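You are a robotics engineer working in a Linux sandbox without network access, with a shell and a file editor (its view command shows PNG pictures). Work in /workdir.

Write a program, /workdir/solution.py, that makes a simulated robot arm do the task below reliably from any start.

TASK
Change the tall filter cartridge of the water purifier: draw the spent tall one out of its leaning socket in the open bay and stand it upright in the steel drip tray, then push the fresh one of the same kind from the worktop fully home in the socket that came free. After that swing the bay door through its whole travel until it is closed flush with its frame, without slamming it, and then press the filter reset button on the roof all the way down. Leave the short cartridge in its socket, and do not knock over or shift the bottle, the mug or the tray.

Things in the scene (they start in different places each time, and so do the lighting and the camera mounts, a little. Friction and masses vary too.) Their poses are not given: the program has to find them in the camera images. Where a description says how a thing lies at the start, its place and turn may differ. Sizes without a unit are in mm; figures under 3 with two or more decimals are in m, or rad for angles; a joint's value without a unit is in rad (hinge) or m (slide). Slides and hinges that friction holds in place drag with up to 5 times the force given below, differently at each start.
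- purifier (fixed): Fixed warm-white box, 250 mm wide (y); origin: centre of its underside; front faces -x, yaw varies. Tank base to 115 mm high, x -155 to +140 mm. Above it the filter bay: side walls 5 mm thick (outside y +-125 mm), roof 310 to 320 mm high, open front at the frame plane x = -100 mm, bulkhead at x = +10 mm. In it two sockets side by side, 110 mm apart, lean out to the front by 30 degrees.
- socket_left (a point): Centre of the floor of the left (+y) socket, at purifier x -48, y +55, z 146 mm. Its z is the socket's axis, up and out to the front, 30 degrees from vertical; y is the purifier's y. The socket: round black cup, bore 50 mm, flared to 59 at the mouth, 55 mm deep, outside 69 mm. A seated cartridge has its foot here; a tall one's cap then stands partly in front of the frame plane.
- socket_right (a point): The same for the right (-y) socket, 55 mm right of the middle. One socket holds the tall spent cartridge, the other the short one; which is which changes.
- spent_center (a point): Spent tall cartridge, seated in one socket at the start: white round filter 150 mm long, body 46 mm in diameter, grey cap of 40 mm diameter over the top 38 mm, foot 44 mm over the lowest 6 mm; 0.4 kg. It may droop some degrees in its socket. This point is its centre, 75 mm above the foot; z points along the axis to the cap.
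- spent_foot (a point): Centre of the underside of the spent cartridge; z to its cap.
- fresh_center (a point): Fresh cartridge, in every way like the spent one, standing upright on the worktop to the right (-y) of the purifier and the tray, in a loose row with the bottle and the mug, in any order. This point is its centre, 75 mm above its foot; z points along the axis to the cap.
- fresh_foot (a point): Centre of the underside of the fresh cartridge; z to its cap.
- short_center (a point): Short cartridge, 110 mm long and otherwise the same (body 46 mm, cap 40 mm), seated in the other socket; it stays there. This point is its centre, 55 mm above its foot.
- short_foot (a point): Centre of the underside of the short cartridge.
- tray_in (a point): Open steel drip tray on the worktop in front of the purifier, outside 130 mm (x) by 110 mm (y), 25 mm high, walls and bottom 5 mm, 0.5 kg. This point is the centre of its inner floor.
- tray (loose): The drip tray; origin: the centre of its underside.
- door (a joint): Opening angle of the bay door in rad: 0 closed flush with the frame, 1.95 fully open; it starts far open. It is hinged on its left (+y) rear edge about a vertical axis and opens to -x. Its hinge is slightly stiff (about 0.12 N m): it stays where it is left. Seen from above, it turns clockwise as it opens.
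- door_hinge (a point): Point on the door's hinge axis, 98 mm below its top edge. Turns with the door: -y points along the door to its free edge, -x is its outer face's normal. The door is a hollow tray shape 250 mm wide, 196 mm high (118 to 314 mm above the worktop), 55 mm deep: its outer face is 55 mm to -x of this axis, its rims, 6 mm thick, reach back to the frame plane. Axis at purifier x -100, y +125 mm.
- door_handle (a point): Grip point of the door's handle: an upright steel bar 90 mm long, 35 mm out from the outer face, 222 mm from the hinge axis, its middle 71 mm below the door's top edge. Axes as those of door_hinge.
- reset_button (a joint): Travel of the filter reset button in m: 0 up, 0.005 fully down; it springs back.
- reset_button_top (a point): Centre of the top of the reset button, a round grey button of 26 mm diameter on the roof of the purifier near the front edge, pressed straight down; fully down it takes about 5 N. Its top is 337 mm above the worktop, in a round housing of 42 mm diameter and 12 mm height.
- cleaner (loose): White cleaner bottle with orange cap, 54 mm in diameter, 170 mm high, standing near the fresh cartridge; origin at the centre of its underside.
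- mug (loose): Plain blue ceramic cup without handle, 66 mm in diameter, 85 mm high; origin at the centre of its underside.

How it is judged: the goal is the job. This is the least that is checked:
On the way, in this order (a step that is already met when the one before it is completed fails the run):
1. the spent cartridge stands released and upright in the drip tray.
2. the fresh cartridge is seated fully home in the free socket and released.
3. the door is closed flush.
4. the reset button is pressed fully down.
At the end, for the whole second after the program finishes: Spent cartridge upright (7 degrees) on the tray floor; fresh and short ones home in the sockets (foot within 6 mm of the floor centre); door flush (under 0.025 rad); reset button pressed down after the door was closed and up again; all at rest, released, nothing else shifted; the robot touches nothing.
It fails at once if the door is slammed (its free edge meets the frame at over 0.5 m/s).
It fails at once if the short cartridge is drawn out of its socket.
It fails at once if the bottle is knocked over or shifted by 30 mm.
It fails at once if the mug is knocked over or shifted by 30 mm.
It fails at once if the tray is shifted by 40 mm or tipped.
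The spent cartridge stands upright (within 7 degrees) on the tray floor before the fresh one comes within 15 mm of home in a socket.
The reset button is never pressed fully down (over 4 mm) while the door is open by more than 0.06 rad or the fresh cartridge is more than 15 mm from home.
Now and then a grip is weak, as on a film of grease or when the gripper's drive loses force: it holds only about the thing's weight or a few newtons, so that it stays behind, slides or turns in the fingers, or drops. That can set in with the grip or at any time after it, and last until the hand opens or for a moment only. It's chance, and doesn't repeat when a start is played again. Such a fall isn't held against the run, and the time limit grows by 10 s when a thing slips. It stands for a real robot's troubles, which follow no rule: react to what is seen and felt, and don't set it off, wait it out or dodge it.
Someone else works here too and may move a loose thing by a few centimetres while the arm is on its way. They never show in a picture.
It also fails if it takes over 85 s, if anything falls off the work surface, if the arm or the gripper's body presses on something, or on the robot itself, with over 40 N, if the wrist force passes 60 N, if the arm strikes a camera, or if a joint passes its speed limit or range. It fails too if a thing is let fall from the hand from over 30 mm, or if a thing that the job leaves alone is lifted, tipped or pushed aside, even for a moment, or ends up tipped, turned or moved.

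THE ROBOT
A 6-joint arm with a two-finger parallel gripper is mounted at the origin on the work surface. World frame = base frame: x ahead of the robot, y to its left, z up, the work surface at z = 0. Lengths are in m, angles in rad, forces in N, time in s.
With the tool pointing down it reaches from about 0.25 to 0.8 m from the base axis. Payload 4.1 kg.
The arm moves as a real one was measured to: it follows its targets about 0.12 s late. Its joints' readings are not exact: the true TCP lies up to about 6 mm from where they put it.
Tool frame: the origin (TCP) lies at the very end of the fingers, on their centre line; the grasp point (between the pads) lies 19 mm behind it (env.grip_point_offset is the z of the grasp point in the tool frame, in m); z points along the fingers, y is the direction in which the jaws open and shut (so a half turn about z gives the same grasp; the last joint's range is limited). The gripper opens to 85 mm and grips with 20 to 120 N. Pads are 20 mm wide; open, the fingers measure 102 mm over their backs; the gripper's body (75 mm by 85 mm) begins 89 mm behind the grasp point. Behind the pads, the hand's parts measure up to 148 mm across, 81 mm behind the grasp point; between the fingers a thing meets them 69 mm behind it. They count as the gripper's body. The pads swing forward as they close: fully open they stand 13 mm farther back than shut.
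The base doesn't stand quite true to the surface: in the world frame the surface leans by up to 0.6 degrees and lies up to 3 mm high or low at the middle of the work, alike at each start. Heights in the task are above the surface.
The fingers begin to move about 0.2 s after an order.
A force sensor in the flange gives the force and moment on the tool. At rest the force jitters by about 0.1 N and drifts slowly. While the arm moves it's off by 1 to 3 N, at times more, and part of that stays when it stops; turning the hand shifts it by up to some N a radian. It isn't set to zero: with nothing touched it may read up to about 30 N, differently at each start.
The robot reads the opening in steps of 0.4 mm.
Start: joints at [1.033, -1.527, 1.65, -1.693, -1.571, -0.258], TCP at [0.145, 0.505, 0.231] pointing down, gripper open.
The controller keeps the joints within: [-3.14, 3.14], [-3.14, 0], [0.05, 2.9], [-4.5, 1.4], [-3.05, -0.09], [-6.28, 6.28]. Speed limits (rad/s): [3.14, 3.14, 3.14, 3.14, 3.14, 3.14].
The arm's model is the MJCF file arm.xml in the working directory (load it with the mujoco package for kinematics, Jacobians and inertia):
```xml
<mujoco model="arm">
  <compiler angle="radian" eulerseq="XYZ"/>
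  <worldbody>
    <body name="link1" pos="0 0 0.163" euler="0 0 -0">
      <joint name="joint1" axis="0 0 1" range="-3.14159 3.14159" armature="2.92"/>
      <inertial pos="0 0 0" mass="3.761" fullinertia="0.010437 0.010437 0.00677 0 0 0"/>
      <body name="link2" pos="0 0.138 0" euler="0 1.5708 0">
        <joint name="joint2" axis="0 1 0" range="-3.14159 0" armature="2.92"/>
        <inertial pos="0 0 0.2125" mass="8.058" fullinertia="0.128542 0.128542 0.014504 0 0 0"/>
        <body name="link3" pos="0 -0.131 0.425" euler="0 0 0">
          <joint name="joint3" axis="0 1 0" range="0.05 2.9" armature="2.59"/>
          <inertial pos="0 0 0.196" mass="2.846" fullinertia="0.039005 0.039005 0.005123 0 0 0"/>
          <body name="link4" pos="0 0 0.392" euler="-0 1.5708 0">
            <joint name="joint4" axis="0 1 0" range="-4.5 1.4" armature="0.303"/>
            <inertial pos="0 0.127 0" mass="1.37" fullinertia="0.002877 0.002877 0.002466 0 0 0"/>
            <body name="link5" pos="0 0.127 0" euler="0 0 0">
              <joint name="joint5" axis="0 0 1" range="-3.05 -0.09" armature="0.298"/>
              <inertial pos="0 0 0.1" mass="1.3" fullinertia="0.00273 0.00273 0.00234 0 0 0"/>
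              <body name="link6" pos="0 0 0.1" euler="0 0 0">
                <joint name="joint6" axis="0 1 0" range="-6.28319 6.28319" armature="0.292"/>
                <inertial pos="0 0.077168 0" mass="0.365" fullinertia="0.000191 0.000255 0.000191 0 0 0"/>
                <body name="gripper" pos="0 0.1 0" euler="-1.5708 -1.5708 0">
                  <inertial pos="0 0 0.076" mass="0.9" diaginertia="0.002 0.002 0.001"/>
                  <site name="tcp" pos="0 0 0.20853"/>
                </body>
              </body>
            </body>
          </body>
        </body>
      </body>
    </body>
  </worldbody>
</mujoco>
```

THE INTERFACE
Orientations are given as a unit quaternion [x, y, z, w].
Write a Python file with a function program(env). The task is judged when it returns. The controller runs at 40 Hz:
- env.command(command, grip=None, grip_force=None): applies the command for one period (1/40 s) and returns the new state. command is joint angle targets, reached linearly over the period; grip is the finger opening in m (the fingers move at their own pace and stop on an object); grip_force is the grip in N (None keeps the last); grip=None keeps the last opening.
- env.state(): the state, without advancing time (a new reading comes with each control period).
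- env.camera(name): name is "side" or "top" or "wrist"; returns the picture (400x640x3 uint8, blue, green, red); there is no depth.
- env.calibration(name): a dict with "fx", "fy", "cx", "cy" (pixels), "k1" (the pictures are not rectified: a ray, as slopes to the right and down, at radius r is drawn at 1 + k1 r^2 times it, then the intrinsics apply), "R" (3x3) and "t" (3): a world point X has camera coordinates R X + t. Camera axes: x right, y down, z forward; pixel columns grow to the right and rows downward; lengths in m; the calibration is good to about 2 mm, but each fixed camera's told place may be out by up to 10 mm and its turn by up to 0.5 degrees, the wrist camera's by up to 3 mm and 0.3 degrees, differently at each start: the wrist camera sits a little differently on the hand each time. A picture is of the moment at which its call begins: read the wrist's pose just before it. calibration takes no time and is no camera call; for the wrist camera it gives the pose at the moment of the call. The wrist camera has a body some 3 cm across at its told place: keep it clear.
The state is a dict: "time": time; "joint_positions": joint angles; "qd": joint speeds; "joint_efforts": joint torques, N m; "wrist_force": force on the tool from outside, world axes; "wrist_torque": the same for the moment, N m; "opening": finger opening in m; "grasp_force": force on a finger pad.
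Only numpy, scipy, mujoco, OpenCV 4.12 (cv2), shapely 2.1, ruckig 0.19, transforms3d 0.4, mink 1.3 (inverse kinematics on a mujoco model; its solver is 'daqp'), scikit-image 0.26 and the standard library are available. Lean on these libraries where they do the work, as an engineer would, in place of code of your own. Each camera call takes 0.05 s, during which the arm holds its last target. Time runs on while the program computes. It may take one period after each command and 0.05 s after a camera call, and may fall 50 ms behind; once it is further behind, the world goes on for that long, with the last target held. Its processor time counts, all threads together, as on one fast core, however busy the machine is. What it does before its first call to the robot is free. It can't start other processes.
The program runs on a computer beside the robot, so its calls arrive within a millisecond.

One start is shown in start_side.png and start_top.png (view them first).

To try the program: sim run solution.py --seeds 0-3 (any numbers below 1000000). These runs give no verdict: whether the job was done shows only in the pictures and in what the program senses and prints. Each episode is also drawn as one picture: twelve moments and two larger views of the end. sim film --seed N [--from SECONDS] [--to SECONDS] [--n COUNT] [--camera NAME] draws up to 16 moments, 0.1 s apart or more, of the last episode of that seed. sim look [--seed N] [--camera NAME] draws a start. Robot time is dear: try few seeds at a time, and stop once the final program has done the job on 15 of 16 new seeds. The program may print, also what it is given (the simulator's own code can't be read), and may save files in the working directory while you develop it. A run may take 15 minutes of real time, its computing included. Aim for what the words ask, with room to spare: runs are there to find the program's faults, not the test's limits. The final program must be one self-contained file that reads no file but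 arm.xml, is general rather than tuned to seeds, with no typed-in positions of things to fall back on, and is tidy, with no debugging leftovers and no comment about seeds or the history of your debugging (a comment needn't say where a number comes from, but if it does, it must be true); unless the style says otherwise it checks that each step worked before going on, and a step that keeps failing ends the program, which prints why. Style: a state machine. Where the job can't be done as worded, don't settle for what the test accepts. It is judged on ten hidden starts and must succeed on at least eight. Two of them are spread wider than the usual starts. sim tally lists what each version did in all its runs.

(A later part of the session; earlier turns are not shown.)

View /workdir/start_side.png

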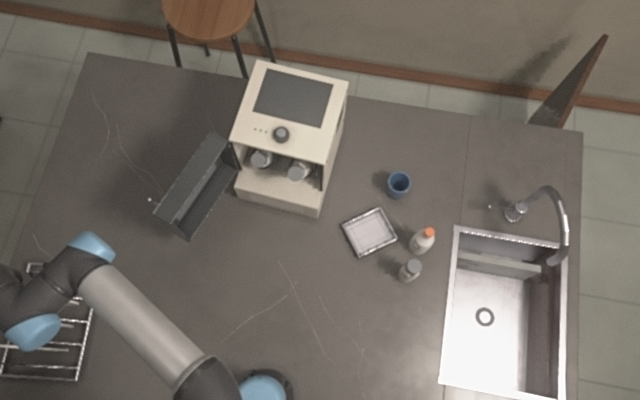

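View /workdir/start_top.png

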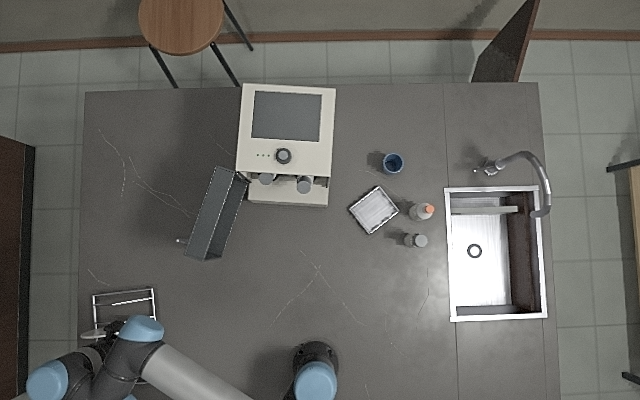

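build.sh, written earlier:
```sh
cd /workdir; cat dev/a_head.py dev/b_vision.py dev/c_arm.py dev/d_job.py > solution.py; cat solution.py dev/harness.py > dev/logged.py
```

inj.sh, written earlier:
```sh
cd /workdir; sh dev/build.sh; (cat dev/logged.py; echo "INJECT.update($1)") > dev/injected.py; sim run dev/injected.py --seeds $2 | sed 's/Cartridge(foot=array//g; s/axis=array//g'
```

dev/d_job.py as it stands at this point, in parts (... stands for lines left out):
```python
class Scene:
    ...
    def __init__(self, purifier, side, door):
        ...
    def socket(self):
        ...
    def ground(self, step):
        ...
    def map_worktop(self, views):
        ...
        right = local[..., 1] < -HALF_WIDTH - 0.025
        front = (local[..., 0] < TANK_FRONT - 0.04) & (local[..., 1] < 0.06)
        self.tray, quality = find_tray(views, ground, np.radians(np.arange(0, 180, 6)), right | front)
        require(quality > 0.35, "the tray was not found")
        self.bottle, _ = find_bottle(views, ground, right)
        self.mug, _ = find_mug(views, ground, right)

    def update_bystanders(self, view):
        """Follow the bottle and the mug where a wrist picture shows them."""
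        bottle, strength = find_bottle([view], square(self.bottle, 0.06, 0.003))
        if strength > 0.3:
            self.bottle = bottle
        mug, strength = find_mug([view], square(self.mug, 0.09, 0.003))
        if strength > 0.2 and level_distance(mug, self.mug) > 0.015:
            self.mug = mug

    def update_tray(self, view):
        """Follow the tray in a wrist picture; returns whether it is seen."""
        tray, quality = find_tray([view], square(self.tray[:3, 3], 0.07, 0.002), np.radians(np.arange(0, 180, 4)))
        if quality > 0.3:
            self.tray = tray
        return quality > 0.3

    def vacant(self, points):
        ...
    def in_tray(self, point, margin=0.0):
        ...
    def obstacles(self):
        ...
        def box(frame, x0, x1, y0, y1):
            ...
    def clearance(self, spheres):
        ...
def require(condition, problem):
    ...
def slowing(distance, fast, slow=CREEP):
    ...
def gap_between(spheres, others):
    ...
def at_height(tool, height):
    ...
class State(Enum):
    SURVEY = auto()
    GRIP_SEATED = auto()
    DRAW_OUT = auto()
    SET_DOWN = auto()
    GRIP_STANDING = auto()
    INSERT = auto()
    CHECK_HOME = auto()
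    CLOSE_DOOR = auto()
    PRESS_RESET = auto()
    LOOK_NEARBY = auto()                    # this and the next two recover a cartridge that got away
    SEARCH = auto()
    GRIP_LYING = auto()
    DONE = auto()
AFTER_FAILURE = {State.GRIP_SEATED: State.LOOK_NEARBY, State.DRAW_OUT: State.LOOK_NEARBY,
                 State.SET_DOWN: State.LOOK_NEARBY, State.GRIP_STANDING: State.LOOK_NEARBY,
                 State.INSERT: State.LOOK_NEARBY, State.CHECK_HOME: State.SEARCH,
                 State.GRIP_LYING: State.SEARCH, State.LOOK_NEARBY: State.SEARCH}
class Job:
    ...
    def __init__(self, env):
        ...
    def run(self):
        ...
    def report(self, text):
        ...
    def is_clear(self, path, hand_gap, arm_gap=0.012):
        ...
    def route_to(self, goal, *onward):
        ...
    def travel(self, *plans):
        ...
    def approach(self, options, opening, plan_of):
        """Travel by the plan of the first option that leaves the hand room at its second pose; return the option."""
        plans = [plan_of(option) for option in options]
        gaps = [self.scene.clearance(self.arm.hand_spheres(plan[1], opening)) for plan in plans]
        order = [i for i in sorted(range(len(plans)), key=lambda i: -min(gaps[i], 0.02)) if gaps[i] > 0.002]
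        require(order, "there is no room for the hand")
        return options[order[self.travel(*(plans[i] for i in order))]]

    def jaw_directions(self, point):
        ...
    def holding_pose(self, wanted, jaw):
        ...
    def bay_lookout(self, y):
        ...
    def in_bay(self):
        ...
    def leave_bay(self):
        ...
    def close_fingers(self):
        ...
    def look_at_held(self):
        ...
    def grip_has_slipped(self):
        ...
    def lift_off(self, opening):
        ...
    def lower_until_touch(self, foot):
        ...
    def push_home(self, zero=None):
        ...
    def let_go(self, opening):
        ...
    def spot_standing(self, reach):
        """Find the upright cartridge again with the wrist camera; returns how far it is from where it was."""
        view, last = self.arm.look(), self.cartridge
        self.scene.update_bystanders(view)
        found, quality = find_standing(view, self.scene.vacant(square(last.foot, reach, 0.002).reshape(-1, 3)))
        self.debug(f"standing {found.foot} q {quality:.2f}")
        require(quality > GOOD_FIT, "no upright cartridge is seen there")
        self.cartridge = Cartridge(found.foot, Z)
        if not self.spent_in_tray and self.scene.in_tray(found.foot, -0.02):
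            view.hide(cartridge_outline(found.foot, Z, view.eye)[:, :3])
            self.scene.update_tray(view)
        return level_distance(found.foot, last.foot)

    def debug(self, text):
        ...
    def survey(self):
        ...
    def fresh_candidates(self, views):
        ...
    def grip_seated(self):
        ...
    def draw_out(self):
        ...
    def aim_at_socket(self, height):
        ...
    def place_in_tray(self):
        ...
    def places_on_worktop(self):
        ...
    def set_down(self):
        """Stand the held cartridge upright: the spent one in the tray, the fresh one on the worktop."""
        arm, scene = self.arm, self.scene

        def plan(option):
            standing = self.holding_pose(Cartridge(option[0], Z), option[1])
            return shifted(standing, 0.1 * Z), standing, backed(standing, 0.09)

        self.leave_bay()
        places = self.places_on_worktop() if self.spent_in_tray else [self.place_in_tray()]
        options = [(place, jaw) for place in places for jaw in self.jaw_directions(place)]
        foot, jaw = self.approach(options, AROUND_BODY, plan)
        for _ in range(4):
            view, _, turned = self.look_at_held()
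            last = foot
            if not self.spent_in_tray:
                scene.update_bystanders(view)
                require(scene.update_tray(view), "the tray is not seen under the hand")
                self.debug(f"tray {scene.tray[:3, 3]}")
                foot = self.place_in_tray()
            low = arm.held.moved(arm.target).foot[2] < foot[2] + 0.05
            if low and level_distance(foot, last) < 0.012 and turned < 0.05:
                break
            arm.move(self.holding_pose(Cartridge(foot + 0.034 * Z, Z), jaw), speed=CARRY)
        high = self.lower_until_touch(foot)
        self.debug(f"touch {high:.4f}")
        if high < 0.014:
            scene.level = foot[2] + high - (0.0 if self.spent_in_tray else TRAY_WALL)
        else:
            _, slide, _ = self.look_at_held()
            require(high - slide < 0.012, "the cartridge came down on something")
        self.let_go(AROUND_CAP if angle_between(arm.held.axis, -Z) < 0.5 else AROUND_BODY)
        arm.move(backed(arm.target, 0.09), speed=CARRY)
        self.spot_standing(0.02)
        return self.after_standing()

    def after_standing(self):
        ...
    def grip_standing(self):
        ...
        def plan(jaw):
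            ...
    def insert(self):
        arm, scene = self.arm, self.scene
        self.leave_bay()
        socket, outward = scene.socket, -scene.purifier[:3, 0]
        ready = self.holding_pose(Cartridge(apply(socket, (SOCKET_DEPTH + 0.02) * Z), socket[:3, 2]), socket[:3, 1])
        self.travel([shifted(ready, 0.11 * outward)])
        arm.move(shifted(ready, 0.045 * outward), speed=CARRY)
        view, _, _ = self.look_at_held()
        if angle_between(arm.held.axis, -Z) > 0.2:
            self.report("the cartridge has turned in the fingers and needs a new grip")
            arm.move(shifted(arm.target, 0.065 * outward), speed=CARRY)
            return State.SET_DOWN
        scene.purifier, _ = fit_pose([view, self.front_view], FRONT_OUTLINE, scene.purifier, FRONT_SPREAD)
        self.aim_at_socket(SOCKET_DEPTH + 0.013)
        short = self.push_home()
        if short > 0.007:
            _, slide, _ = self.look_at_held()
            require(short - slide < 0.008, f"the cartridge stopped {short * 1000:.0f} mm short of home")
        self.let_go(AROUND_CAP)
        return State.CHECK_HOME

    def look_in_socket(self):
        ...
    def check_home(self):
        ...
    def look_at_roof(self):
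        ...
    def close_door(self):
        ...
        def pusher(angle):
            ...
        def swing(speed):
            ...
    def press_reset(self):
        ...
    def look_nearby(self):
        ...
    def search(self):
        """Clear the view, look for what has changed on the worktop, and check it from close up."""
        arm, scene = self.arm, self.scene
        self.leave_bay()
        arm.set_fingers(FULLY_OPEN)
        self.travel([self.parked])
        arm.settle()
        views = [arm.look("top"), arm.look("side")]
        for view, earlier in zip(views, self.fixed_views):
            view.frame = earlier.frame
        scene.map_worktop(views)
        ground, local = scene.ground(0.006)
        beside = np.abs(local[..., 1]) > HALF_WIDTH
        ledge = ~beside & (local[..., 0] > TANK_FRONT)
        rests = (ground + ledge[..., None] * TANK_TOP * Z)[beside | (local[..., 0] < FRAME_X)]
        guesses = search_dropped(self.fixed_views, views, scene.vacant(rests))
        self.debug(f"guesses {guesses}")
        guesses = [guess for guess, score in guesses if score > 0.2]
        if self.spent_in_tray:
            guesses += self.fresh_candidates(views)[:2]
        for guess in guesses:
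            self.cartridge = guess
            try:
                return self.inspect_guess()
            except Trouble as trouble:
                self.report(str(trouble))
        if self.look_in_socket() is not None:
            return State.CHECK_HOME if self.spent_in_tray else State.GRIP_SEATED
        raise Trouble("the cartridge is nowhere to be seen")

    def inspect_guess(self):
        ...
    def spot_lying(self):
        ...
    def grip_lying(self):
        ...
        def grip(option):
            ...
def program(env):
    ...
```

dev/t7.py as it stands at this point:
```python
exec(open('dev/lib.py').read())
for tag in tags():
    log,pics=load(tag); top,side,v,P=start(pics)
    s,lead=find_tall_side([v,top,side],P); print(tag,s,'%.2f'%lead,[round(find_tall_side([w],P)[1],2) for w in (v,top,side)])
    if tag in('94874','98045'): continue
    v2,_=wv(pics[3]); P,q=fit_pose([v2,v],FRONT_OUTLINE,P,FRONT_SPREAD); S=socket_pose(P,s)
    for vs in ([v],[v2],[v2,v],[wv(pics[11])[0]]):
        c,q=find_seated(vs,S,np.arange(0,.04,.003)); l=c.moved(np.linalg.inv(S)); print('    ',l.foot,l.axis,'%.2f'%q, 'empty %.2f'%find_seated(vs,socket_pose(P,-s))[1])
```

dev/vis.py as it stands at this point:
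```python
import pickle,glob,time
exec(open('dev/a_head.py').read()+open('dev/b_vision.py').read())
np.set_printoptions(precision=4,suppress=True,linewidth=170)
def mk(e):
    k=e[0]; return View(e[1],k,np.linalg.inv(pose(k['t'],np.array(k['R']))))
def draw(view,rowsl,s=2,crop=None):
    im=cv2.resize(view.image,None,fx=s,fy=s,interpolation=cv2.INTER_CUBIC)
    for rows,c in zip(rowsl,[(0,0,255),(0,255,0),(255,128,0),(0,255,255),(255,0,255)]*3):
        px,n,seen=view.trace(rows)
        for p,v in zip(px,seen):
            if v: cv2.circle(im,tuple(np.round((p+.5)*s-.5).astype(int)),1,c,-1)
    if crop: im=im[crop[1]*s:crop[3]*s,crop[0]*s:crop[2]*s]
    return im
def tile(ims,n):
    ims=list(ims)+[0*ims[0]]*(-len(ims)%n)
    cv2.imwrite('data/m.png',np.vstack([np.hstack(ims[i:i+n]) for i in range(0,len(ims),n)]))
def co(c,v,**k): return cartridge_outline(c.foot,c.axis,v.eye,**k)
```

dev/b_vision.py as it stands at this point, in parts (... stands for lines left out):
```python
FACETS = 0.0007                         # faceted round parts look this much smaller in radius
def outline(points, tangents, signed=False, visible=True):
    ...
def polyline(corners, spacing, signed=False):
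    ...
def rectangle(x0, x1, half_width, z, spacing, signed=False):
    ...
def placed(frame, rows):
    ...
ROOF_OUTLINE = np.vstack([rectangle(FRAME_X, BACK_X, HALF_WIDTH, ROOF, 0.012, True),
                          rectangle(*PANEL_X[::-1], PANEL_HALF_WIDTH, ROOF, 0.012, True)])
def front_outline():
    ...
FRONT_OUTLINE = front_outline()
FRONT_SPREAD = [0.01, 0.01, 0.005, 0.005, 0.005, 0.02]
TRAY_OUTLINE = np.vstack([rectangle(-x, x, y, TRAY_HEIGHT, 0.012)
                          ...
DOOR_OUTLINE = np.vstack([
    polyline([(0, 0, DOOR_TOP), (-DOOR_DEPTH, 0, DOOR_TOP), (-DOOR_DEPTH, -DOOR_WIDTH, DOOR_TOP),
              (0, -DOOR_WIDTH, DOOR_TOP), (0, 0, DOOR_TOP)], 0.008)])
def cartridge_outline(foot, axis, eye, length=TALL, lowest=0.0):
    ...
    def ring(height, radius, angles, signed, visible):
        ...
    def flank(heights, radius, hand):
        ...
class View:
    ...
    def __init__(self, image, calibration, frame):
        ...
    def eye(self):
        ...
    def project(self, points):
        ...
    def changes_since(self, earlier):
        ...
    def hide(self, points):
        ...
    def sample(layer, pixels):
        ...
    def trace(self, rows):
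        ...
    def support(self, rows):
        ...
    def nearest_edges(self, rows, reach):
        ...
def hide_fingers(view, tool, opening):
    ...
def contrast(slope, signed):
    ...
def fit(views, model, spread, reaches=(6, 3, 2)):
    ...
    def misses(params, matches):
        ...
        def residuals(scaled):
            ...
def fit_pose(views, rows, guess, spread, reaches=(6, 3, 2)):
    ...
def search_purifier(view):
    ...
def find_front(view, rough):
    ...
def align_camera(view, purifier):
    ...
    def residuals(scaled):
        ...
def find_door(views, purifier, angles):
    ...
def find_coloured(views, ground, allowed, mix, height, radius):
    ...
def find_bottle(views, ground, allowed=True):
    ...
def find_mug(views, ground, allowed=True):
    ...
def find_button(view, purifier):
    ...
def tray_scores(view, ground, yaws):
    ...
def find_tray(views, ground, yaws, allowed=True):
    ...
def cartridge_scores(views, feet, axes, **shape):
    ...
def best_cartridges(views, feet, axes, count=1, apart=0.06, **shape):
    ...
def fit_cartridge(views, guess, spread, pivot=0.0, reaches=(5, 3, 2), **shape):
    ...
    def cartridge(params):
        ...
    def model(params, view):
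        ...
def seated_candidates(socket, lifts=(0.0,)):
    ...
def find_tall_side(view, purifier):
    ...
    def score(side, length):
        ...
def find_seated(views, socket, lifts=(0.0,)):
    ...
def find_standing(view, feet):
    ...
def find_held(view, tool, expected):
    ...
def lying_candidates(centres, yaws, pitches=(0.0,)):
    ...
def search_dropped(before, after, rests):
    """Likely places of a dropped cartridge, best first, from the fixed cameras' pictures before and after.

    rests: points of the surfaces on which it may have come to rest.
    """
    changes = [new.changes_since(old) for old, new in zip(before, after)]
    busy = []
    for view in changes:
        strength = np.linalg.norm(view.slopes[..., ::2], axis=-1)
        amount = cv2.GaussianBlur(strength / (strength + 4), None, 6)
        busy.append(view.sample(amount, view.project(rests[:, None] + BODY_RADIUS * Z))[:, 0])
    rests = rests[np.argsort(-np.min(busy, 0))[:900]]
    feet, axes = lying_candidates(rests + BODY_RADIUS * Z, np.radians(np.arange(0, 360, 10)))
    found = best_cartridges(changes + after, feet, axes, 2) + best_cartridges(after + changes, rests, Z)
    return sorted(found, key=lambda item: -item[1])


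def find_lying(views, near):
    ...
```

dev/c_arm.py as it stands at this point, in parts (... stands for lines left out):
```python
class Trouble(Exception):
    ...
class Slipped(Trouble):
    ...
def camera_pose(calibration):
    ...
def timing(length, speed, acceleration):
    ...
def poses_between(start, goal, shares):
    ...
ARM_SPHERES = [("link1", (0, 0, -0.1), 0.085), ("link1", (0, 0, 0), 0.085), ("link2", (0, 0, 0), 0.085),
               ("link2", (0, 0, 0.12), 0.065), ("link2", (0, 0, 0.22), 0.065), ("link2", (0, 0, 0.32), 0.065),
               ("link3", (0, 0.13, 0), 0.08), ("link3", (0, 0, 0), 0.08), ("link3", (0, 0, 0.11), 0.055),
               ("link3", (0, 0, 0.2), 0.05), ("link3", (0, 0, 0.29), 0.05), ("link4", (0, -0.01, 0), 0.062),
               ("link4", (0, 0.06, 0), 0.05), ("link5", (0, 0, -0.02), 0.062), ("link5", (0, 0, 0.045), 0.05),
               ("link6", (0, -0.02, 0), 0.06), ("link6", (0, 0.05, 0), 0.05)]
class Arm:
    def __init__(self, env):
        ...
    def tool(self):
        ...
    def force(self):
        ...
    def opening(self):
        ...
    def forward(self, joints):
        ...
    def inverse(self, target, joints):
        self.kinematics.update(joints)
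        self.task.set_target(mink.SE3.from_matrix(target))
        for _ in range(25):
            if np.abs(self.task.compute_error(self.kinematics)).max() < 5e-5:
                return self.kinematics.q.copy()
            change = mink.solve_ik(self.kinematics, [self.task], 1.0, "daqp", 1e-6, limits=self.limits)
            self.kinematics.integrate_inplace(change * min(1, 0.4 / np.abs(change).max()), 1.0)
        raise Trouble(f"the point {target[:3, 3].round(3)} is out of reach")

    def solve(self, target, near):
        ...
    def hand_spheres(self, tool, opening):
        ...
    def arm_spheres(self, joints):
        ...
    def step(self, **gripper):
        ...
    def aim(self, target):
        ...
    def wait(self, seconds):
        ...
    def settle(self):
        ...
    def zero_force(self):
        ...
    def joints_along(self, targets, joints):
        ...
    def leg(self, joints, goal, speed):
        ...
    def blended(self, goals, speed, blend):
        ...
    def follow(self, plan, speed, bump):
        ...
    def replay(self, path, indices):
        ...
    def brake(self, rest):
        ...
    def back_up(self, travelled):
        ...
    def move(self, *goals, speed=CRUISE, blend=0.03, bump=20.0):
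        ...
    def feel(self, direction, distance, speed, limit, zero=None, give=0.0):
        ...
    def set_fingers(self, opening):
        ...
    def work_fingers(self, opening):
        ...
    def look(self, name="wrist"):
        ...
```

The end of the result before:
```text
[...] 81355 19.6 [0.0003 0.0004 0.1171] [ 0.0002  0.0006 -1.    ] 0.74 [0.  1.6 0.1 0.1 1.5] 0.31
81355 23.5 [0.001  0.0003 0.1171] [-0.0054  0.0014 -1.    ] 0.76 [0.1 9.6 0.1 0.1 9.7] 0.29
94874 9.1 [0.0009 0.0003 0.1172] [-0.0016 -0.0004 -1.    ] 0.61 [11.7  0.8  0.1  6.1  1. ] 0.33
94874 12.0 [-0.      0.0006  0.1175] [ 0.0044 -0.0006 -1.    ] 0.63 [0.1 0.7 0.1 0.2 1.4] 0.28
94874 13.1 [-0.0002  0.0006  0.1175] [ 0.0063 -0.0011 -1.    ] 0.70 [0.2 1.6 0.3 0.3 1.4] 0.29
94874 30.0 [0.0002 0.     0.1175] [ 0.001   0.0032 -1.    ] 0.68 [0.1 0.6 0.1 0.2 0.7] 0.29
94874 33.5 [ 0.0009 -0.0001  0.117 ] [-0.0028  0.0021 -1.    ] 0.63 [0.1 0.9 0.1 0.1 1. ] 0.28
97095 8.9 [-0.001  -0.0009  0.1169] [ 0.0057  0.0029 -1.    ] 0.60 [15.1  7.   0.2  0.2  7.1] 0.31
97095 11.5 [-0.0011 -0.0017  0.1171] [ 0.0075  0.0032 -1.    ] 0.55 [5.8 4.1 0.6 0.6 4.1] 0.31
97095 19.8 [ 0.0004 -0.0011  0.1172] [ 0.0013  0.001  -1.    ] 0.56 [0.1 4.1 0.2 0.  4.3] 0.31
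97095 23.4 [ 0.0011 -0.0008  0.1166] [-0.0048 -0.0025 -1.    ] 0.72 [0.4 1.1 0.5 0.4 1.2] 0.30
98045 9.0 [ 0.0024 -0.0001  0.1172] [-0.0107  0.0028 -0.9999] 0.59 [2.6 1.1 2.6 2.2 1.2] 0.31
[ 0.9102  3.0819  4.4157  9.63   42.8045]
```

```bash
cd /workdir; python - <<'E'
exec(open('dev/ed.py').read())
with F('d_job.py') as f:
    f.rep('''        else:
            _, slide, _ = self.look_at_held()
            require(high - slide < 0.012, "the cartridge came down on something")
''','''        elif not self.spent_in_tray:
            scene.update_tray(self.look_at_held()[0])
            require(scene.in_tray(arm.held.moved(arm.tool).foot, BODY_RADIUS + TRAY_WALL),
                    "the cartridge came down on the tray's rim")
''')
    f.rep('''        if short > 0.007:
            _, slide, _ = self.look_at_held()
            require(short - slide < 0.008, f"the cartridge stopped {short * 1000:.0f} mm short of home")
''','''        require(short < 0.035, f"the cartridge stopped {short * 1000:.0f} mm short of home")
''')
E
sh dev/inj.sh "{'77971':(1,2.8,.05,.25),'81355':(2,2.0,.05,.25),'98045':(1,4.3,.05,.25),'58498':(2,3.0,.05,.25)}" 0,2,5,4 | grep -v "held (\|opening 0.03"
```

```text
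seed 0: ran (30.12 s, 5.0 s of it while the program computed)
  peaks (forces smoothed over 0.04 s; joint_speed as a share of its limit): {'wrist_N': 15.54, 'joint_speed': 0.65}
  printed:
    tag 77971
      0.0 s  SURVEY
      3.6 s        purifier [0.7072 0.0406 0.0006] q 0.84 side -1 0.78 door 1.59 0.92 tray [ 0.4499 -0.2572] fresh [ 0.4392 -0.4074  0.0006]
      3.6 s  GRIP_SEATED
      5.4 s        seated ([0.0009, 0.0001, 0.001 ]), ([-0.0434, -0.0017,  0.9991])) q 0.71
      7.3 s  DRAW_OUT
      9.0 s  SET_DOWN
     10.0 s  ** injected (1, 2.8, 0.05, 0.25)
     10.9 s  SET_DOWN failed: the cartridge slipped out of the fingers
     10.9 s  LOOK_NEARBY
     11.7 s        standing [ 0.5011 -0.0429  0.0007] q 0.21
     11.7 s  LOOK_NEARBY failed: no upright cartridge is seen there
     11.7 s  SEARCH
     14.4 s        guesses [(([0.4216, 0.0217, 0.0236]), ([-0.9848,  0.1736,  0.    ])), 0.49065295212807497), (([0.3039, 0.0477, 0.0236]), ([ 0.9848, -0.1736,  0.    ])), 0.46136332805018704), (([0.3897, 0.0167, 0.0006]), ([0., 0., 1.])), 0.2817589988754097)]
     18.4 s        lying ([0.4181, 0.026 , 0.0195]), ([-0.9874,  0.1546,  0.034 ])) q 0.71
     18.4 s  GRIP_LYING
     20.7 s        lying ([0.4195, 0.0245, 0.0227]), ([-0.9871,  0.1591,  0.02  ])) q 0.64
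     23.6 s        opening 0.0409 force 70.7
     24.3 s  SET_DOWN
     26.8 s  SET_DOWN failed: the tray is not seen under the hand
     26.8 s  SET_DOWN
     27.5 s  SET_DOWN failed: the tray is not seen under the hand
     27.5 s  SET_DOWN
     28.3 s  SET_DOWN failed: the tray is not seen under the hand
     28.3 s  Giving up: SET_DOWN failed 4 times, last because the tray is not seen under the hand.
seed 2: ran (58.77 s, 10.17 s of it while the program computed)
  peaks (forces smoothed over 0.04 s; joint_speed as a share of its limit): {'wrist_N': 10.18, 'joint_speed': 0.65}; upsets: ['fresh was moved 19 mm at 18.6 s']
  printed:
    tag 81355
      0.0 s  SURVEY
      3.6 s        purifier [0.6962 0.0454 0.0001] q 0.80 side 1 0.73 door 1.65 0.95 tray [ 0.4171 -0.1034] fresh [ 0.4762 -0.3866  0.0001]
      3.6 s  GRIP_SEATED
      5.3 s        seated ([ 0.0024, -0.0003,  0.003 ]), ([-0.1227,  0.0088,  0.9924])) q 0.66
      7.2 s  DRAW_OUT
      8.9 s  SET_DOWN
     11.7 s        tray [ 0.4139 -0.1053  0.0017]
     13.0 s        tray [ 0.4177 -0.1027  0.0012]
     15.1 s        touch 0.0026
     16.5 s        standing [ 0.4145 -0.1045  0.0086] q 0.63
     16.5 s  GRIP_STANDING
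     18.1 s        standing [ 0.4708 -0.3849  0.0036] q 0.69
     19.0 s        standing [ 0.4873 -0.3944  0.0034] q 0.68
     20.2 s        standing [ 0.4873 -0.3943  0.0032] q 0.71
     21.3 s        standing [ 0.4874 -0.3947  0.0028] q 0.65
     22.7 s  INSERT
     23.9 s  ** injected (2, 2.0, 0.05, 0.25)
     24.8 s  INSERT failed: the cartridge slipped out of the fingers
     24.8 s  LOOK_NEARBY
     25.6 s        standing [ 0.3828 -0.1366  0.0089] q 0.28
     25.6 s  LOOK_NEARBY failed: no upright cartridge is seen there
     25.6 s  SEARCH
     28.3 s        guesses [(([ 0.5109, -0.0155,  0.0268]), ([-0.1736,  0.9848,  0.    ])), 0.5053206403391967), (([0.4909, 0.0962, 0.0268]), ([ 0.1736, -0.9848,  0.    ])), 0.46323533890847535), (([0.5099, 0.0043, 0.0038]), ([0., 0., 1.])), 0.26496739684908927)]
     32.7 s        lying ([ 0.5114, -0.0156,  0.0218]), ([-0.1412,  0.9898,  0.0186])) q 0.58
     32.7 s  GRIP_LYING
     33.3 s  GRIP_LYING failed: there is no room for the hand
     33.3 s  SEARCH
     36.3 s        guesses [(([ 0.5109, -0.0155,  0.0268]), ([-0.1736,  0.9848,  0.    ])), 0.5147078078430791), (([0.4909, 0.0962, 0.0268]), ([ 0.1736, -0.9848,  0.    ])), 0.4525514247866766), (([0.5099, 0.0043, 0.0038]), ([0., 0., 1.])), 0.25628407380138307)]
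     40.7 s        lying ([ 0.5112, -0.0159,  0.0233]), ([-0.1413,  0.9899,  0.0129])) q 0.57
     40.7 s  GRIP_LYING
     41.3 s  GRIP_LYING failed: there is no room for the hand
     41.3 s  SEARCH
     44.3 s        guesses [(([ 0.5109, -0.0155,  0.0268]), ([-0.1736,  0.9848,  0.    ])), 0.5094504592099097), (([0.4909, 0.0962, 0.0268]), ([ 0.1736, -0.9848,  0.    ])), 0.448688903129053), (([0.5099, 0.0043, 0.0038]), ([0., 0., 1.])), 0.25667470501433126)]
     48.7 s        lying ([ 0.5111, -0.0159,  0.0238]), ([-0.1414,  0.9899,  0.0113])) q 0.59
     48.7 s  GRIP_LYING
     49.4 s  GRIP_LYING failed: there is no room for the hand
     49.4 s  SEARCH
     52.4 s        guesses [(([ 0.5109, -0.0155,  0.0268]), ([-0.1736,  0.9848,  0.    ])), 0.5195085429133826), (([0.4909, 0.0962, 0.0268]), ([ 0.1736, -0.9848,  0.    ])), 0.4564485092493423), (([0.5099, 0.0043, 0.0038]), ([0., 0., 1.])), 0.2561035860039422)]
     56.8 s        lying ([ 0.5111, -0.0159,  0.0235]), ([-0.1417,  0.9898,  0.0111])) q 0.58
     56.8 s  GRIP_LYING
     57.5 s  GRIP_LYING failed: there is no room for the hand
     57.5 s  Giving up: GRIP_LYING failed 4 times, last because there is no room for the hand.
seed 5: ran (34.78 s, 5.11 s of it while the program computed)
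  peaks (forces smoothed over 0.04 s; joint_speed as a share of its limit): {'wrist_N': 14.22, 'joint_speed': 0.65}
  printed:
    tag 98045
      0.0 s  SURVEY
      3.6 s        purifier [ 0.7124  0.093  -0.0039] q 0.88 side 1 0.75 door 1.66 0.95 tray [ 0.4868 -0.1896] fresh [ 0.6044 -0.335  -0.0039]
      3.6 s  GRIP_SEATED
      5.5 s        seated ([ 0.0013, -0.    ,  0.0021]), ([-0.0656,  0.0001,  0.9978])) q 0.63
      7.4 s  DRAW_OUT
      9.0 s  SET_DOWN
     11.6 s  ** injected (1, 4.3, 0.05, 0.25)
     12.2 s  SET_DOWN failed: the cartridge slipped out of the fingers
     12.2 s  LOOK_NEARBY
     13.3 s        standing [ 0.4454 -0.1638  0.0011] q 0.21
     13.3 s  LOOK_NEARBY failed: no upright cartridge is seen there
     13.3 s  SEARCH
     16.4 s        guesses [(([ 0.5758, -0.2915,  0.0191]), ([-0.5  , -0.866,  0.   ])), 0.6223165594981045), (([ 0.5008, -0.4274,  0.0191]), ([0.5  , 0.866, 0.   ])), 0.4743314076325641), (([ 0.5623, -0.3144, -0.0039]), ([0., 0., 1.])), 0.2557978246544341)]
     20.9 s        lying ([ 0.5761, -0.2925,  0.0187]), ([-0.5238, -0.8518, -0.0076])) q 0.71
     20.9 s  GRIP_LYING
     24.3 s        lying ([ 0.5751, -0.2934,  0.0197]), ([-0.5328, -0.8457,  0.0311])) q 0.59
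     27.1 s        opening 0.0409 force 71.8
     27.7 s  SET_DOWN
     31.1 s  SET_DOWN failed: the tray is not seen under the hand
     31.1 s  SET_DOWN
     32.0 s  SET_DOWN failed: the tray is not seen under the hand
     32.0 s  SET_DOWN
     32.9 s  SET_DOWN failed: the tray is not seen under the hand
     32.9 s  Giving up: SET_DOWN failed 4 times, last because the tray is not seen under the hand.
seed 4: ran (83.14 s, 6.84 s of it while the program computed)
  peaks (forces smoothed over 0.04 s; joint_speed as a share of its limit): {'wrist_N': 15.82, 'joint_speed': 0.65}
  printed:
    tag 58498
      0.0 s  SURVEY
      3.6 s        purifier [ 0.7196  0.0647 -0.0037] q 0.84 side -1 0.81 door 1.74 0.75 tray [ 0.4909 -0.2158] fresh [ 0.6156 -0.3233 -0.0037]
      3.6 s  GRIP_SEATED
      5.3 s        seated ([ 0.0026, -0.    ,  0.0034]), ([-0.1325, -0.0036,  0.9912])) q 0.65
      7.2 s  DRAW_OUT
      8.8 s  SET_DOWN
     11.8 s        tray [ 0.4795 -0.2148 -0.0056]
     13.1 s        tray [ 0.4796 -0.2124 -0.0054]
     14.9 s        touch 0.0057
     16.4 s        standing [ 0.4798 -0.2155  0.0049] q 0.62
     16.4 s  GRIP_STANDING
     17.7 s        standing [ 0.609  -0.3256  0.0002] q 0.63
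     18.6 s        standing [ 0.6088 -0.3256 -0.0001] q 0.68
     19.7 s        standing [ 0.6092 -0.326  -0.0005] q 0.70
     21.0 s  INSERT
     23.2 s  ** injected (2, 3.0, 0.05, 0.25)
     24.1 s  INSERT failed: the cartridge slipped out of the fingers
     24.1 s  LOOK_NEARBY
     24.9 s        standing [ 0.5064 -0.0047  0.0003] q 0.18
     24.9 s  LOOK_NEARBY failed: no upright cartridge is seen there
     24.9 s  SEARCH
     27.6 s        guesses [(([0.4466, 0.052 , 0.0233]), ([-0.766 ,  0.6428,  0.    ])), 0.5470309767811024), (([0.3617, 0.1244, 0.0233]), ([ 0.766 , -0.6428,  0.    ])), 0.4604725699203031), (([0.3351, 0.1242, 0.0003]), ([0., 0., 1.])), 0.2786494849314938)]
     32.1 s        lying ([0.447 , 0.0575, 0.0175]), ([-0.809 ,  0.586 ,  0.0468])) q 0.66
     32.1 s  GRIP_LYING
     35.3 s        lying ([0.4475, 0.055 , 0.0159]), ([-0.8058,  0.5917,  0.0231])) q 0.62
     38.2 s        opening 0.0417 force 71.1
     38.9 s  SET_DOWN
     45.2 s        touch 0.0022
     46.7 s        standing [0.4085 0.1144 0.0015] q 0.70
     46.7 s  GRIP_STANDING
     48.2 s        standing [0.4061 0.1155 0.0014] q 0.60
     49.0 s        standing [0.4063 0.1152 0.0012] q 0.65
     50.2 s        standing [0.4066 0.1151 0.0009] q 0.62
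     51.5 s  the cartridge slid 18 mm and turned 0 degrees
     52.6 s  GRIP_STANDING failed: the grip was weak, so the cartridge was put back
     52.6 s  LOOK_NEARBY
     53.9 s        standing [0.406  0.1152 0.0023] q 0.63
     53.9 s  GRIP_STANDING
     54.6 s        standing [0.4059 0.1153 0.0021] q 0.61
     55.4 s        standing [0.4061 0.1151 0.0019] q 0.67
     56.5 s        standing [0.4063 0.1149 0.0016] q 0.64
     57.9 s  INSERT
     64.9 s        stopped True short 0.0018
     65.4 s  CHECK_HOME
     67.2 s        socket ([0.0026, 0.0001, 0.0035]), ([-0.1328, -0.0049,  0.9911])) q 0.80
     67.2 s  CLOSE_DOOR
     69.9 s        door 1.742 1.744 q 0.67
     77.7 s        stopped True felt 0.005 seen 0.004 q 0.71
     77.7 s  PRESS_RESET
     77.8 s        button [-0.0588 -0.0012  0.3369] q 0.68
     81.8 s        touch 0.0041 stroke 0.0047
     81.8 s  Done: cartridge changed, door closed, reset pressed.
seed 0 drawn, picture: /workdir/pics/film_43_0.png
seed 2 drawn, picture: /workdir/pics/film_43_2.png
seed 4 drawn, picture: /workdir/pics/film_43_4.png
seed 5 drawn, picture: /workdir/pics/film_43_5.png
4 run
```

```bash
cd /workdir; cat > dev/t11.py <<'E'
exec(open('dev/lib.py').read())
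ims=[]
for tag,ts in (('77971',(26.8,24.2)),('98045',(31.1,27.6)),('81355',(32.7,)),('58498',(43,))):
    log,pics=load(tag)
    for t in ts:
        e=min(pics,key=lambda e:abs(e[3]['time']-t)); ims.append(e[1])
tile(ims,3)
E
python dev/t11.py
```

View /workdir/data/m.png

View /workdir/pics/film_43_4.png

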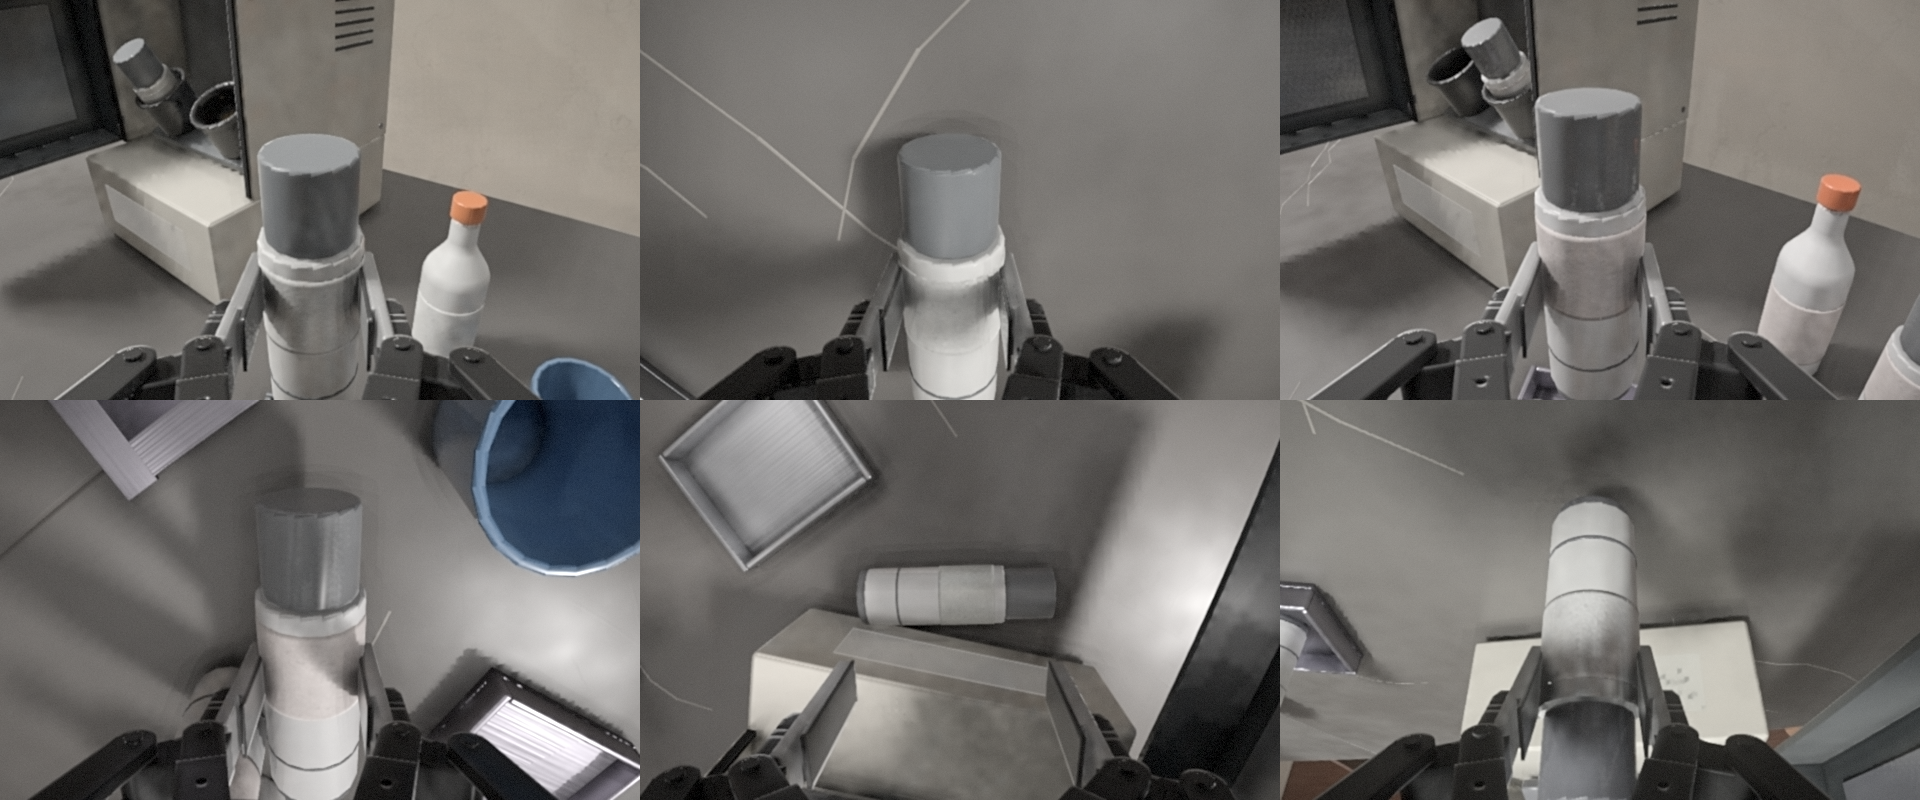

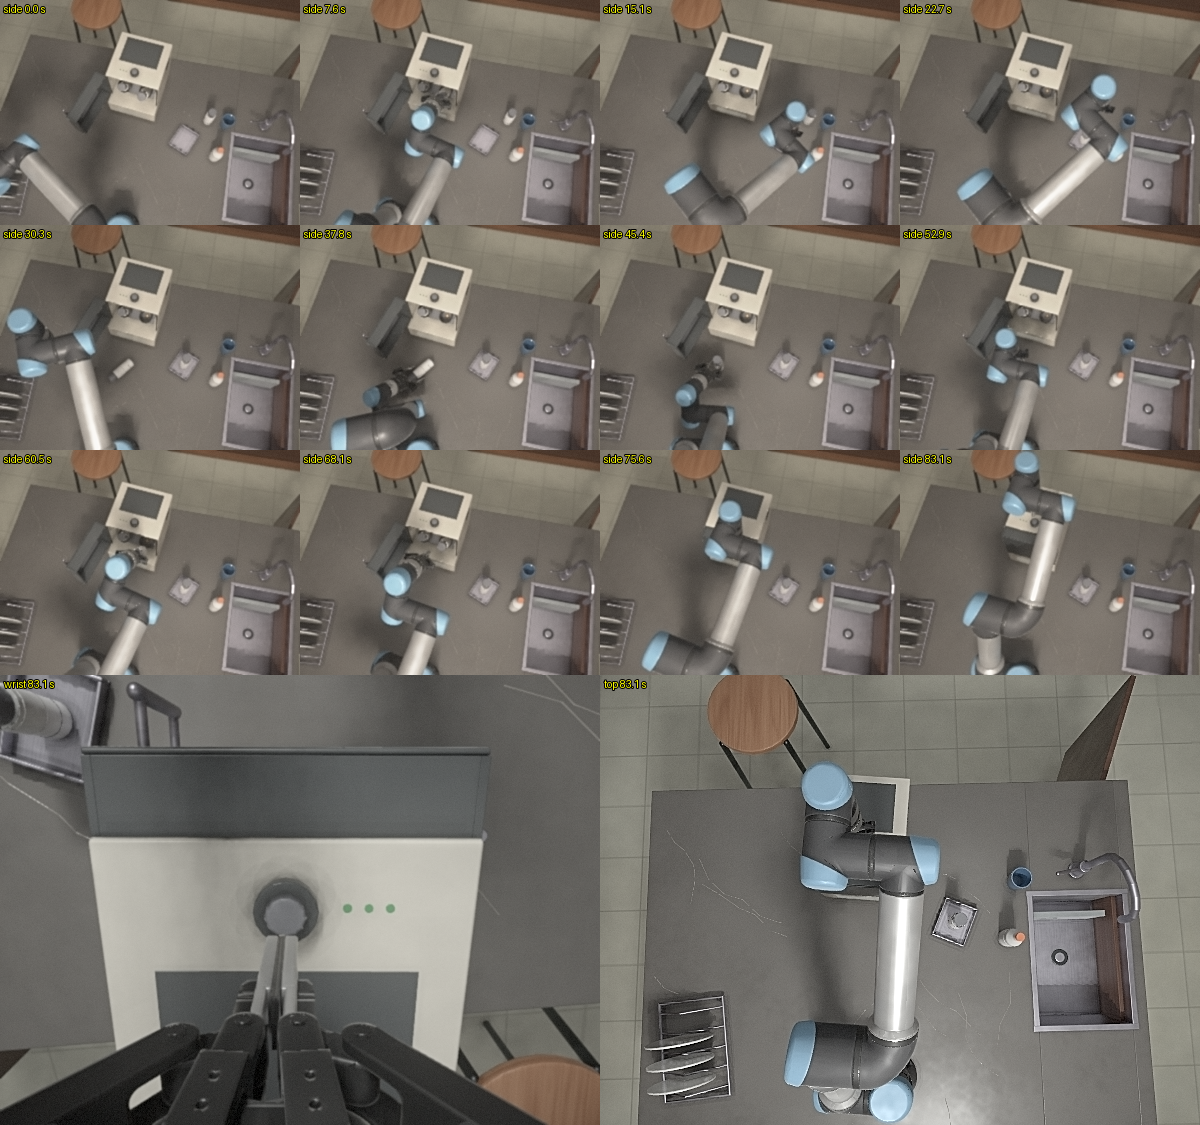

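```bash
cd /workdir; python - <<'E'
exec(open('dev/ed.py').read())
with F('d_job.py') as f:
    f.rep('''                require(scene.update_tray(view), "the tray is not seen under the hand")
''','''                hidden = angle_between(arm.held.axis, -Z) > 0.5     # a slanted hand may not see it
                require(scene.update_tray(view) or hidden, "the tray is not seen under the hand")
''')
    f.rep("-min(gaps[i], 0.02)","-min(gaps[i], 0.035)")
    f.rep('''        guesses = [guess for guess, score in guesses if score > 0.2]
''','''        require(sum(score > 0.42 and guess.tilt > 0.5 for guess, score in guesses) < 2,
                "both cartridges have fallen over and cannot be told apart")
        guesses = [guess for guess, score in guesses if score > 0.3]
''')
with F('b_vision.py') as f:
    f.rep("best_cartridges(changes + after, feet, axes, 2)","best_cartridges(changes + after, feet, axes, 2, 1.2 * TALL)")
with F('c_arm.py') as f:
    f.rep("change * min(1, 0.4 / np.abs(change).max())","change / max(1, np.abs(change).max() / 0.4)")
E
cat > dev/t12.py <<'E'
exec(open('dev/lib.py').read()+open('dev/d_job.py').read())
for tag in tags():
    log,pics=load(tag); top,side,v,P=start(pics); sc=Scene(P,1,1.7); sc.map_worktop([top,side]); out=[]
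    for e in pics[3:]:
        if e[2]!='wrist': continue
        v,_=wv(e); b,s=find_bottle([v],square(sc.bottle,.06,.003)); m_,s2=find_mug([v],square(sc.mug,.09,.003))
        if s>.08: out.append('B %.2f/%d'%(s,1000*level_distance(b,sc.bottle)))
        if s2>.05: out.append('m %.2f/%d'%(s2,1000*level_distance(m_,sc.mug)))
    print(tag,' '.join(sorted(out)))
E
python dev/t12.py
```

```text
03440 B 0.25/18 B 0.56/4 B 0.62/2 B 0.63/4 m 0.08/42 m 0.12/51 m 0.12/51 m 0.13/51 m 0.13/51 m 0.14/41 m 0.31/11 m 0.31/11 m 0.31/11 m 0.33/3
58498 B 0.70/4 B 0.71/6 m 0.08/53 m 0.09/52 m 0.17/37 m 0.22/32
77971 B 0.52/9 B 0.60/17 B 0.60/20 B 0.60/20 B 0.64/4 m 0.26/17
78330 B 0.12/21 B 0.14/64 m 0.05/75
81355 B 0.08/24 B 0.56/8 B 0.64/0 m 0.13/98 m 0.15/32 m 0.26/16 m 0.26/9 m 0.27/12 m 0.28/12 m 0.28/9 m 0.29/12 m 0.29/4
94874 B 0.19/57 B 0.38/13 B 0.39/13 B 0.54/6 B 0.58/6 B 0.58/6 B 0.63/6 m 0.28/2 m 0.28/2 m 0.29/4
97095 m 0.09/63 m 0.13/54 m 0.28/10
98045 B 0.64/8 B 0.65/8 B 0.65/8 B 0.67/5 m 0.19/21 m 0.20/30 m 0.28/19 m 0.30/20
```

```bash
cd /workdir; python - <<'E'
exec(open('dev/ed.py').read())
with F('d_job.py') as f:
    f.between("    def update_bystanders","    def update_tray",'''    def update_bottle(self, view):
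        """Follow the bottle, the one thing tall enough to meet the fingers, if a view from above shows it."""
        bottle, strength = find_bottle([view], square(self.bottle, 0.06, 0.003))
        if strength > 0.45 and angle_between(view.frame[:3, 2], -Z) < 0.6:
            self.bottle = bottle

''').rep("update_bystanders","update_bottle")
E
cat > dev/go.sh <<'E'
cd /workdir; sh dev/build.sh; sim run dev/logged.py --seeds $1 | sed 's/Cartridge(foot=array//g; s/axis=array//g' > data/out_$1.txt; grep -E "^seed.*(ran|stopped)|peaks|tag|failed|Giving|Done|slid [0-9]|Error|has turned" data/out_$1.txt | sed 's/(forces smoothed[^)]*)//'
E
sh dev/go.sh 100-107; grep -h -E "purifier|seated|touch|stopped|socket|door [0-9]|button" data/out_100-107.txt | sed 's/^ *[0-9.]* s *//' | sort | cut -c1-150; grep -h -o "standing.*q [0-9.]*" data/out_100-107.txt | awk '{print $NF}' | sort | head -5 | xargs;  grep -h " held" data/out_100-107.txt | awk '{print $(NF-2),$NF}' | sort | head -40 | xargs
```

```text
seed 100: ran (48.49 s, 2.92 s of it while the program computed)
  peaks : {'wrist_N': 15.98, 'joint_speed': 0.63}
    tag 23463
     47.2 s  Done: cartridge changed, door closed, reset pressed.
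seed 101: ran (47.57 s, 2.69 s of it while the program computed)
  peaks : {'wrist_N': 15.91, 'joint_speed': 0.63}
    tag 56036
     46.3 s  Done: cartridge changed, door closed, reset pressed.
seed 102: ran (47.8 s, 2.85 s of it while the program computed)
  peaks : {'wrist_N': 22.62, 'joint_speed': 0.63}; upsets: ['fresh was moved 26 mm at 13.2 s']
    tag 21319
     46.5 s  Done: cartridge changed, door closed, reset pressed.
seed 103: ran (47.47 s, 2.64 s of it while the program computed)
  peaks : {'wrist_N': 16.06, 'joint_speed': 0.63}; upsets: ['fresh was moved 18 mm at 12.9 s']
    tag 61191
     46.2 s  Done: cartridge changed, door closed, reset pressed.
seed 104: ran (47.74 s, 2.92 s of it while the program computed)
  peaks : {'wrist_N': 15.31, 'joint_speed': 0.63}
    tag 80487
     46.4 s  Done: cartridge changed, door closed, reset pressed.
seed 105: ran (49.94 s, 3.02 s of it while the program computed)
  peaks : {'wrist_N': 14.69, 'joint_speed': 0.63}; upsets: ['fresh was moved 29 mm at 18.8 s']
    tag 16049
     48.6 s  Done: cartridge changed, door closed, reset pressed.
seed 106: ran (46.66 s, 2.81 s of it while the program computed)
  peaks : {'wrist_N': 15.83, 'joint_speed': 0.63}
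    tag 91770
     45.4 s  Done: cartridge changed, door closed, reset pressed.
seed 107: ran (50.43 s, 2.78 s of it while the program computed)
  peaks : {'wrist_N': 15.3, 'joint_speed': 0.63}
    tag 05566
      5.7 s  GRIP_SEATED failed: the cartridge is not seen in its socket
     49.1 s  Done: cartridge changed, door closed, reset pressed.
GRIP_SEATED failed: the cartridge is not seen in its socket
button [-0.0522  0.0006  0.337 ] q 0.61
button [-0.0527 -0.0013  0.337 ] q 0.74
button [-0.0557 -0.0015  0.337 ] q 0.67
button [-0.056 -0.001  0.337] q 0.71
button [-0.0569 -0.0005  0.337 ] q 0.67
button [-0.0571  0.0006  0.3369] q 0.60
button [-0.0576  0.0011  0.3369] q 0.63
button [-0.0585 -0.0004  0.3369] q 0.60
door 1.608 1.601 q 0.54
door 1.657 1.656 q 0.68
door 1.676 1.676 q 0.60
door 1.704 1.715 q 0.71
door 1.761 1.725 q 0.38
door 1.804 1.791 q 0.61
door 1.815 1.815 q 0.60
door 1.838 1.790 q 0.37
purifier [ 0.6916  0.0723 -0.0046] q 0.87 side 1 0.76 door 1.70 0.84 tray [ 0.3632 -0.2452] fresh [ 0.4676 -0.4077 -0.0046]
purifier [ 0.6975  0.0388 -0.0009] q 0.74 side -1 0.76 door 1.81 0.87 tray [ 0.441  -0.1659] fresh [ 0.4615 -0.3532 -0.0009]
purifier [ 0.7069  0.1137 -0.0017] q 0.83 side -1 0.71 door 1.84 0.97 tray [ 0.4427 -0.2167] fresh [ 0.3549 -0.4183 -0.0017]
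purifier [ 0.7085  0.0618 -0.0038] q 0.71 side -1 0.84 door 1.66 0.86 tray [ 0.3982 -0.2733] fresh [ 0.5685 -0.4022 -0.0038]
purifier [ 0.7157  0.0823 -0.0008] q 0.84 side -1 0.81 door 1.76 0.84 tray [ 0.4046 -0.1828] fresh [ 0.6277 -0.2497 -0.0008]
purifier [ 0.7158  0.0721 -0.0002] q 0.79 side 1 0.85 door 1.68 0.86 tray [ 0.4628 -0.1871] fresh [ 0.4518 -0.4319 -0.0002]
purifier [ 0.7188  0.0192 -0.001 ] q 0.84 side -1 0.63 door 1.61 0.94 tray [ 0.422  -0.1553] fresh [ 0.5228 -0.2768 -0.001 ]
purifier [ 0.7191  0.0514 -0.0001] q 0.80 side 1 0.74 door 1.80 0.82 tray [ 0.39   -0.2086] fresh [ 0.5191 -0.3206 -0.0001]
seated ([ 0.0003, -0.    ,  0.0007]), ([-0.0165,  0.0065,  0.9998])) q 0.58
seated ([ 0.001 , -0.0001,  0.0011]), ([-0.0464,  0.0028,  0.9989])) q 0.58
seated ([ 0.0011, -0.0001,  0.0013]), ([-0.0511,  0.0081,  0.9987])) q 0.43
seated ([ 0.0024, -0.0002,  0.0029]), ([-0.1221,  0.0051,  0.9925])) q 0.68
seated ([ 0.0025, -0.0001,  0.0032]), ([-0.1304,  0.0008,  0.9915])) q 0.64
seated ([0.0006, 0.0003, 0.0012]), ([-0.0281, -0.0101,  0.9996])) q 0.64
seated ([0.001 , 0.    , 0.0013]), ([-0.0483,  0.0016,  0.9988])) q 0.75
seated ([0.001 , 0.0001, 0.0011]), ([-0.0512,  0.0041,  0.9987])) q 0.66
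seated ([0.0013, 0.    , 0.0011]), ([-0.0595, -0.0021,  0.9982])) q 0.55
socket ([ 0.0009, -0.0001,  0.0013]), ([-0.044 ,  0.0052,  0.999 ])) q 0.80
socket ([ 0.0022, -0.0001,  0.0072]), ([-0.1389,  0.0121,  0.9902])) q 0.80
socket ([ 0.0023, -0.0003,  0.0074]), ([-0.1448,  0.0135,  0.9894])) q 0.86
socket ([ 0.0026, -0.0002,  0.0034]), ([-0.1302,  0.0077,  0.9915])) q 0.78
socket ([-0.0002,  0.0002,  0.0009]), ([ 0.0099, -0.0103,  0.9999])) q 0.73
socket ([-0.0003,  0.0001,  0.0009]), ([ 0.0158, -0.0037,  0.9999])) q 0.67
socket ([0.0021, 0.0003, 0.0067]), ([-0.1253, -0.0166,  0.992 ])) q 0.75
socket ([0.0023, 0.    , 0.0071]), ([-0.1453, -0.0042,  0.9894])) q 0.82
socket ([0.0026, 0.0002, 0.0031]), ([-0.131 , -0.0068,  0.9914])) q 0.70
stopped True felt -0.006 seen -0.001 q 0.46
stopped True felt -0.011 seen -0.002 q 0.88
stopped True felt -0.016 seen -0.008 q 0.64
stopped True felt 0.001 seen -0.007 q 0.66
stopped True felt 0.002 seen -0.008 q 0.72
stopped True felt 0.003 seen -0.009 q 0.60
stopped True felt 0.005 seen -0.007 q 0.60
stopped True felt 0.005 seen -0.008 q 0.45
stopped True short 0.0004
stopped True short 0.0009
stopped True short 0.0013
stopped True short 0.0018
stopped True short 0.0018
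stopped True short 0.0039
stopped True short 0.0047
stopped True short 0.0053
touch -0.0001 stroke 0.0047
touch 0.0008 stroke 0.0048
touch 0.0012
touch 0.0013 stroke 0.0048
touch 0.0017 stroke 0.0047
touch 0.0020
touch 0.0032 stroke 0.0047
touch 0.0040
touch 0.0041 stroke 0.0045
touch 0.0043 stroke 0.0049
touch 0.0047
touch 0.0049
touch 0.0050
touch 0.0053 stroke 0.0046
touch 0.0054
touch 0.0084
0.46 0.50 0.51 0.54 0.55
0.52 0.0000 0.56 -0.0001 0.56 -0.0002 0.57 0.0000 0.58 -0.0001 0.58 0.0003 0.59 -0.0007 0.61 -0.0001 0.62 -0.0004 0.62 -0.0006 0.63 -0.0004 0.63 0.0002 0.65 -0.0004 0.66 -0.0004 0.66 0.0003 0.66 0.0003 0.67 -0.0002 0.67 -0.0002 0.67 0.0010 0.68 -0.0000 0.68 0.0001 0.68 0.0001 0.68 0.0002 0.69 -0.0003 0.69 -0.0006 0.69 0.0000 0.69 0.0003 0.69 0.0004 0.70 -0.0002 0.70 0.0003 0.71 -0.0002 0.71 -0.0003 0.71 -0.0007 0.71 0.0002 0.72 -0.0000 0.73 -0.0005 0.74 0.0002 0.75 -0.0005 0.76 -0.0001 0.77 -0.0002
```

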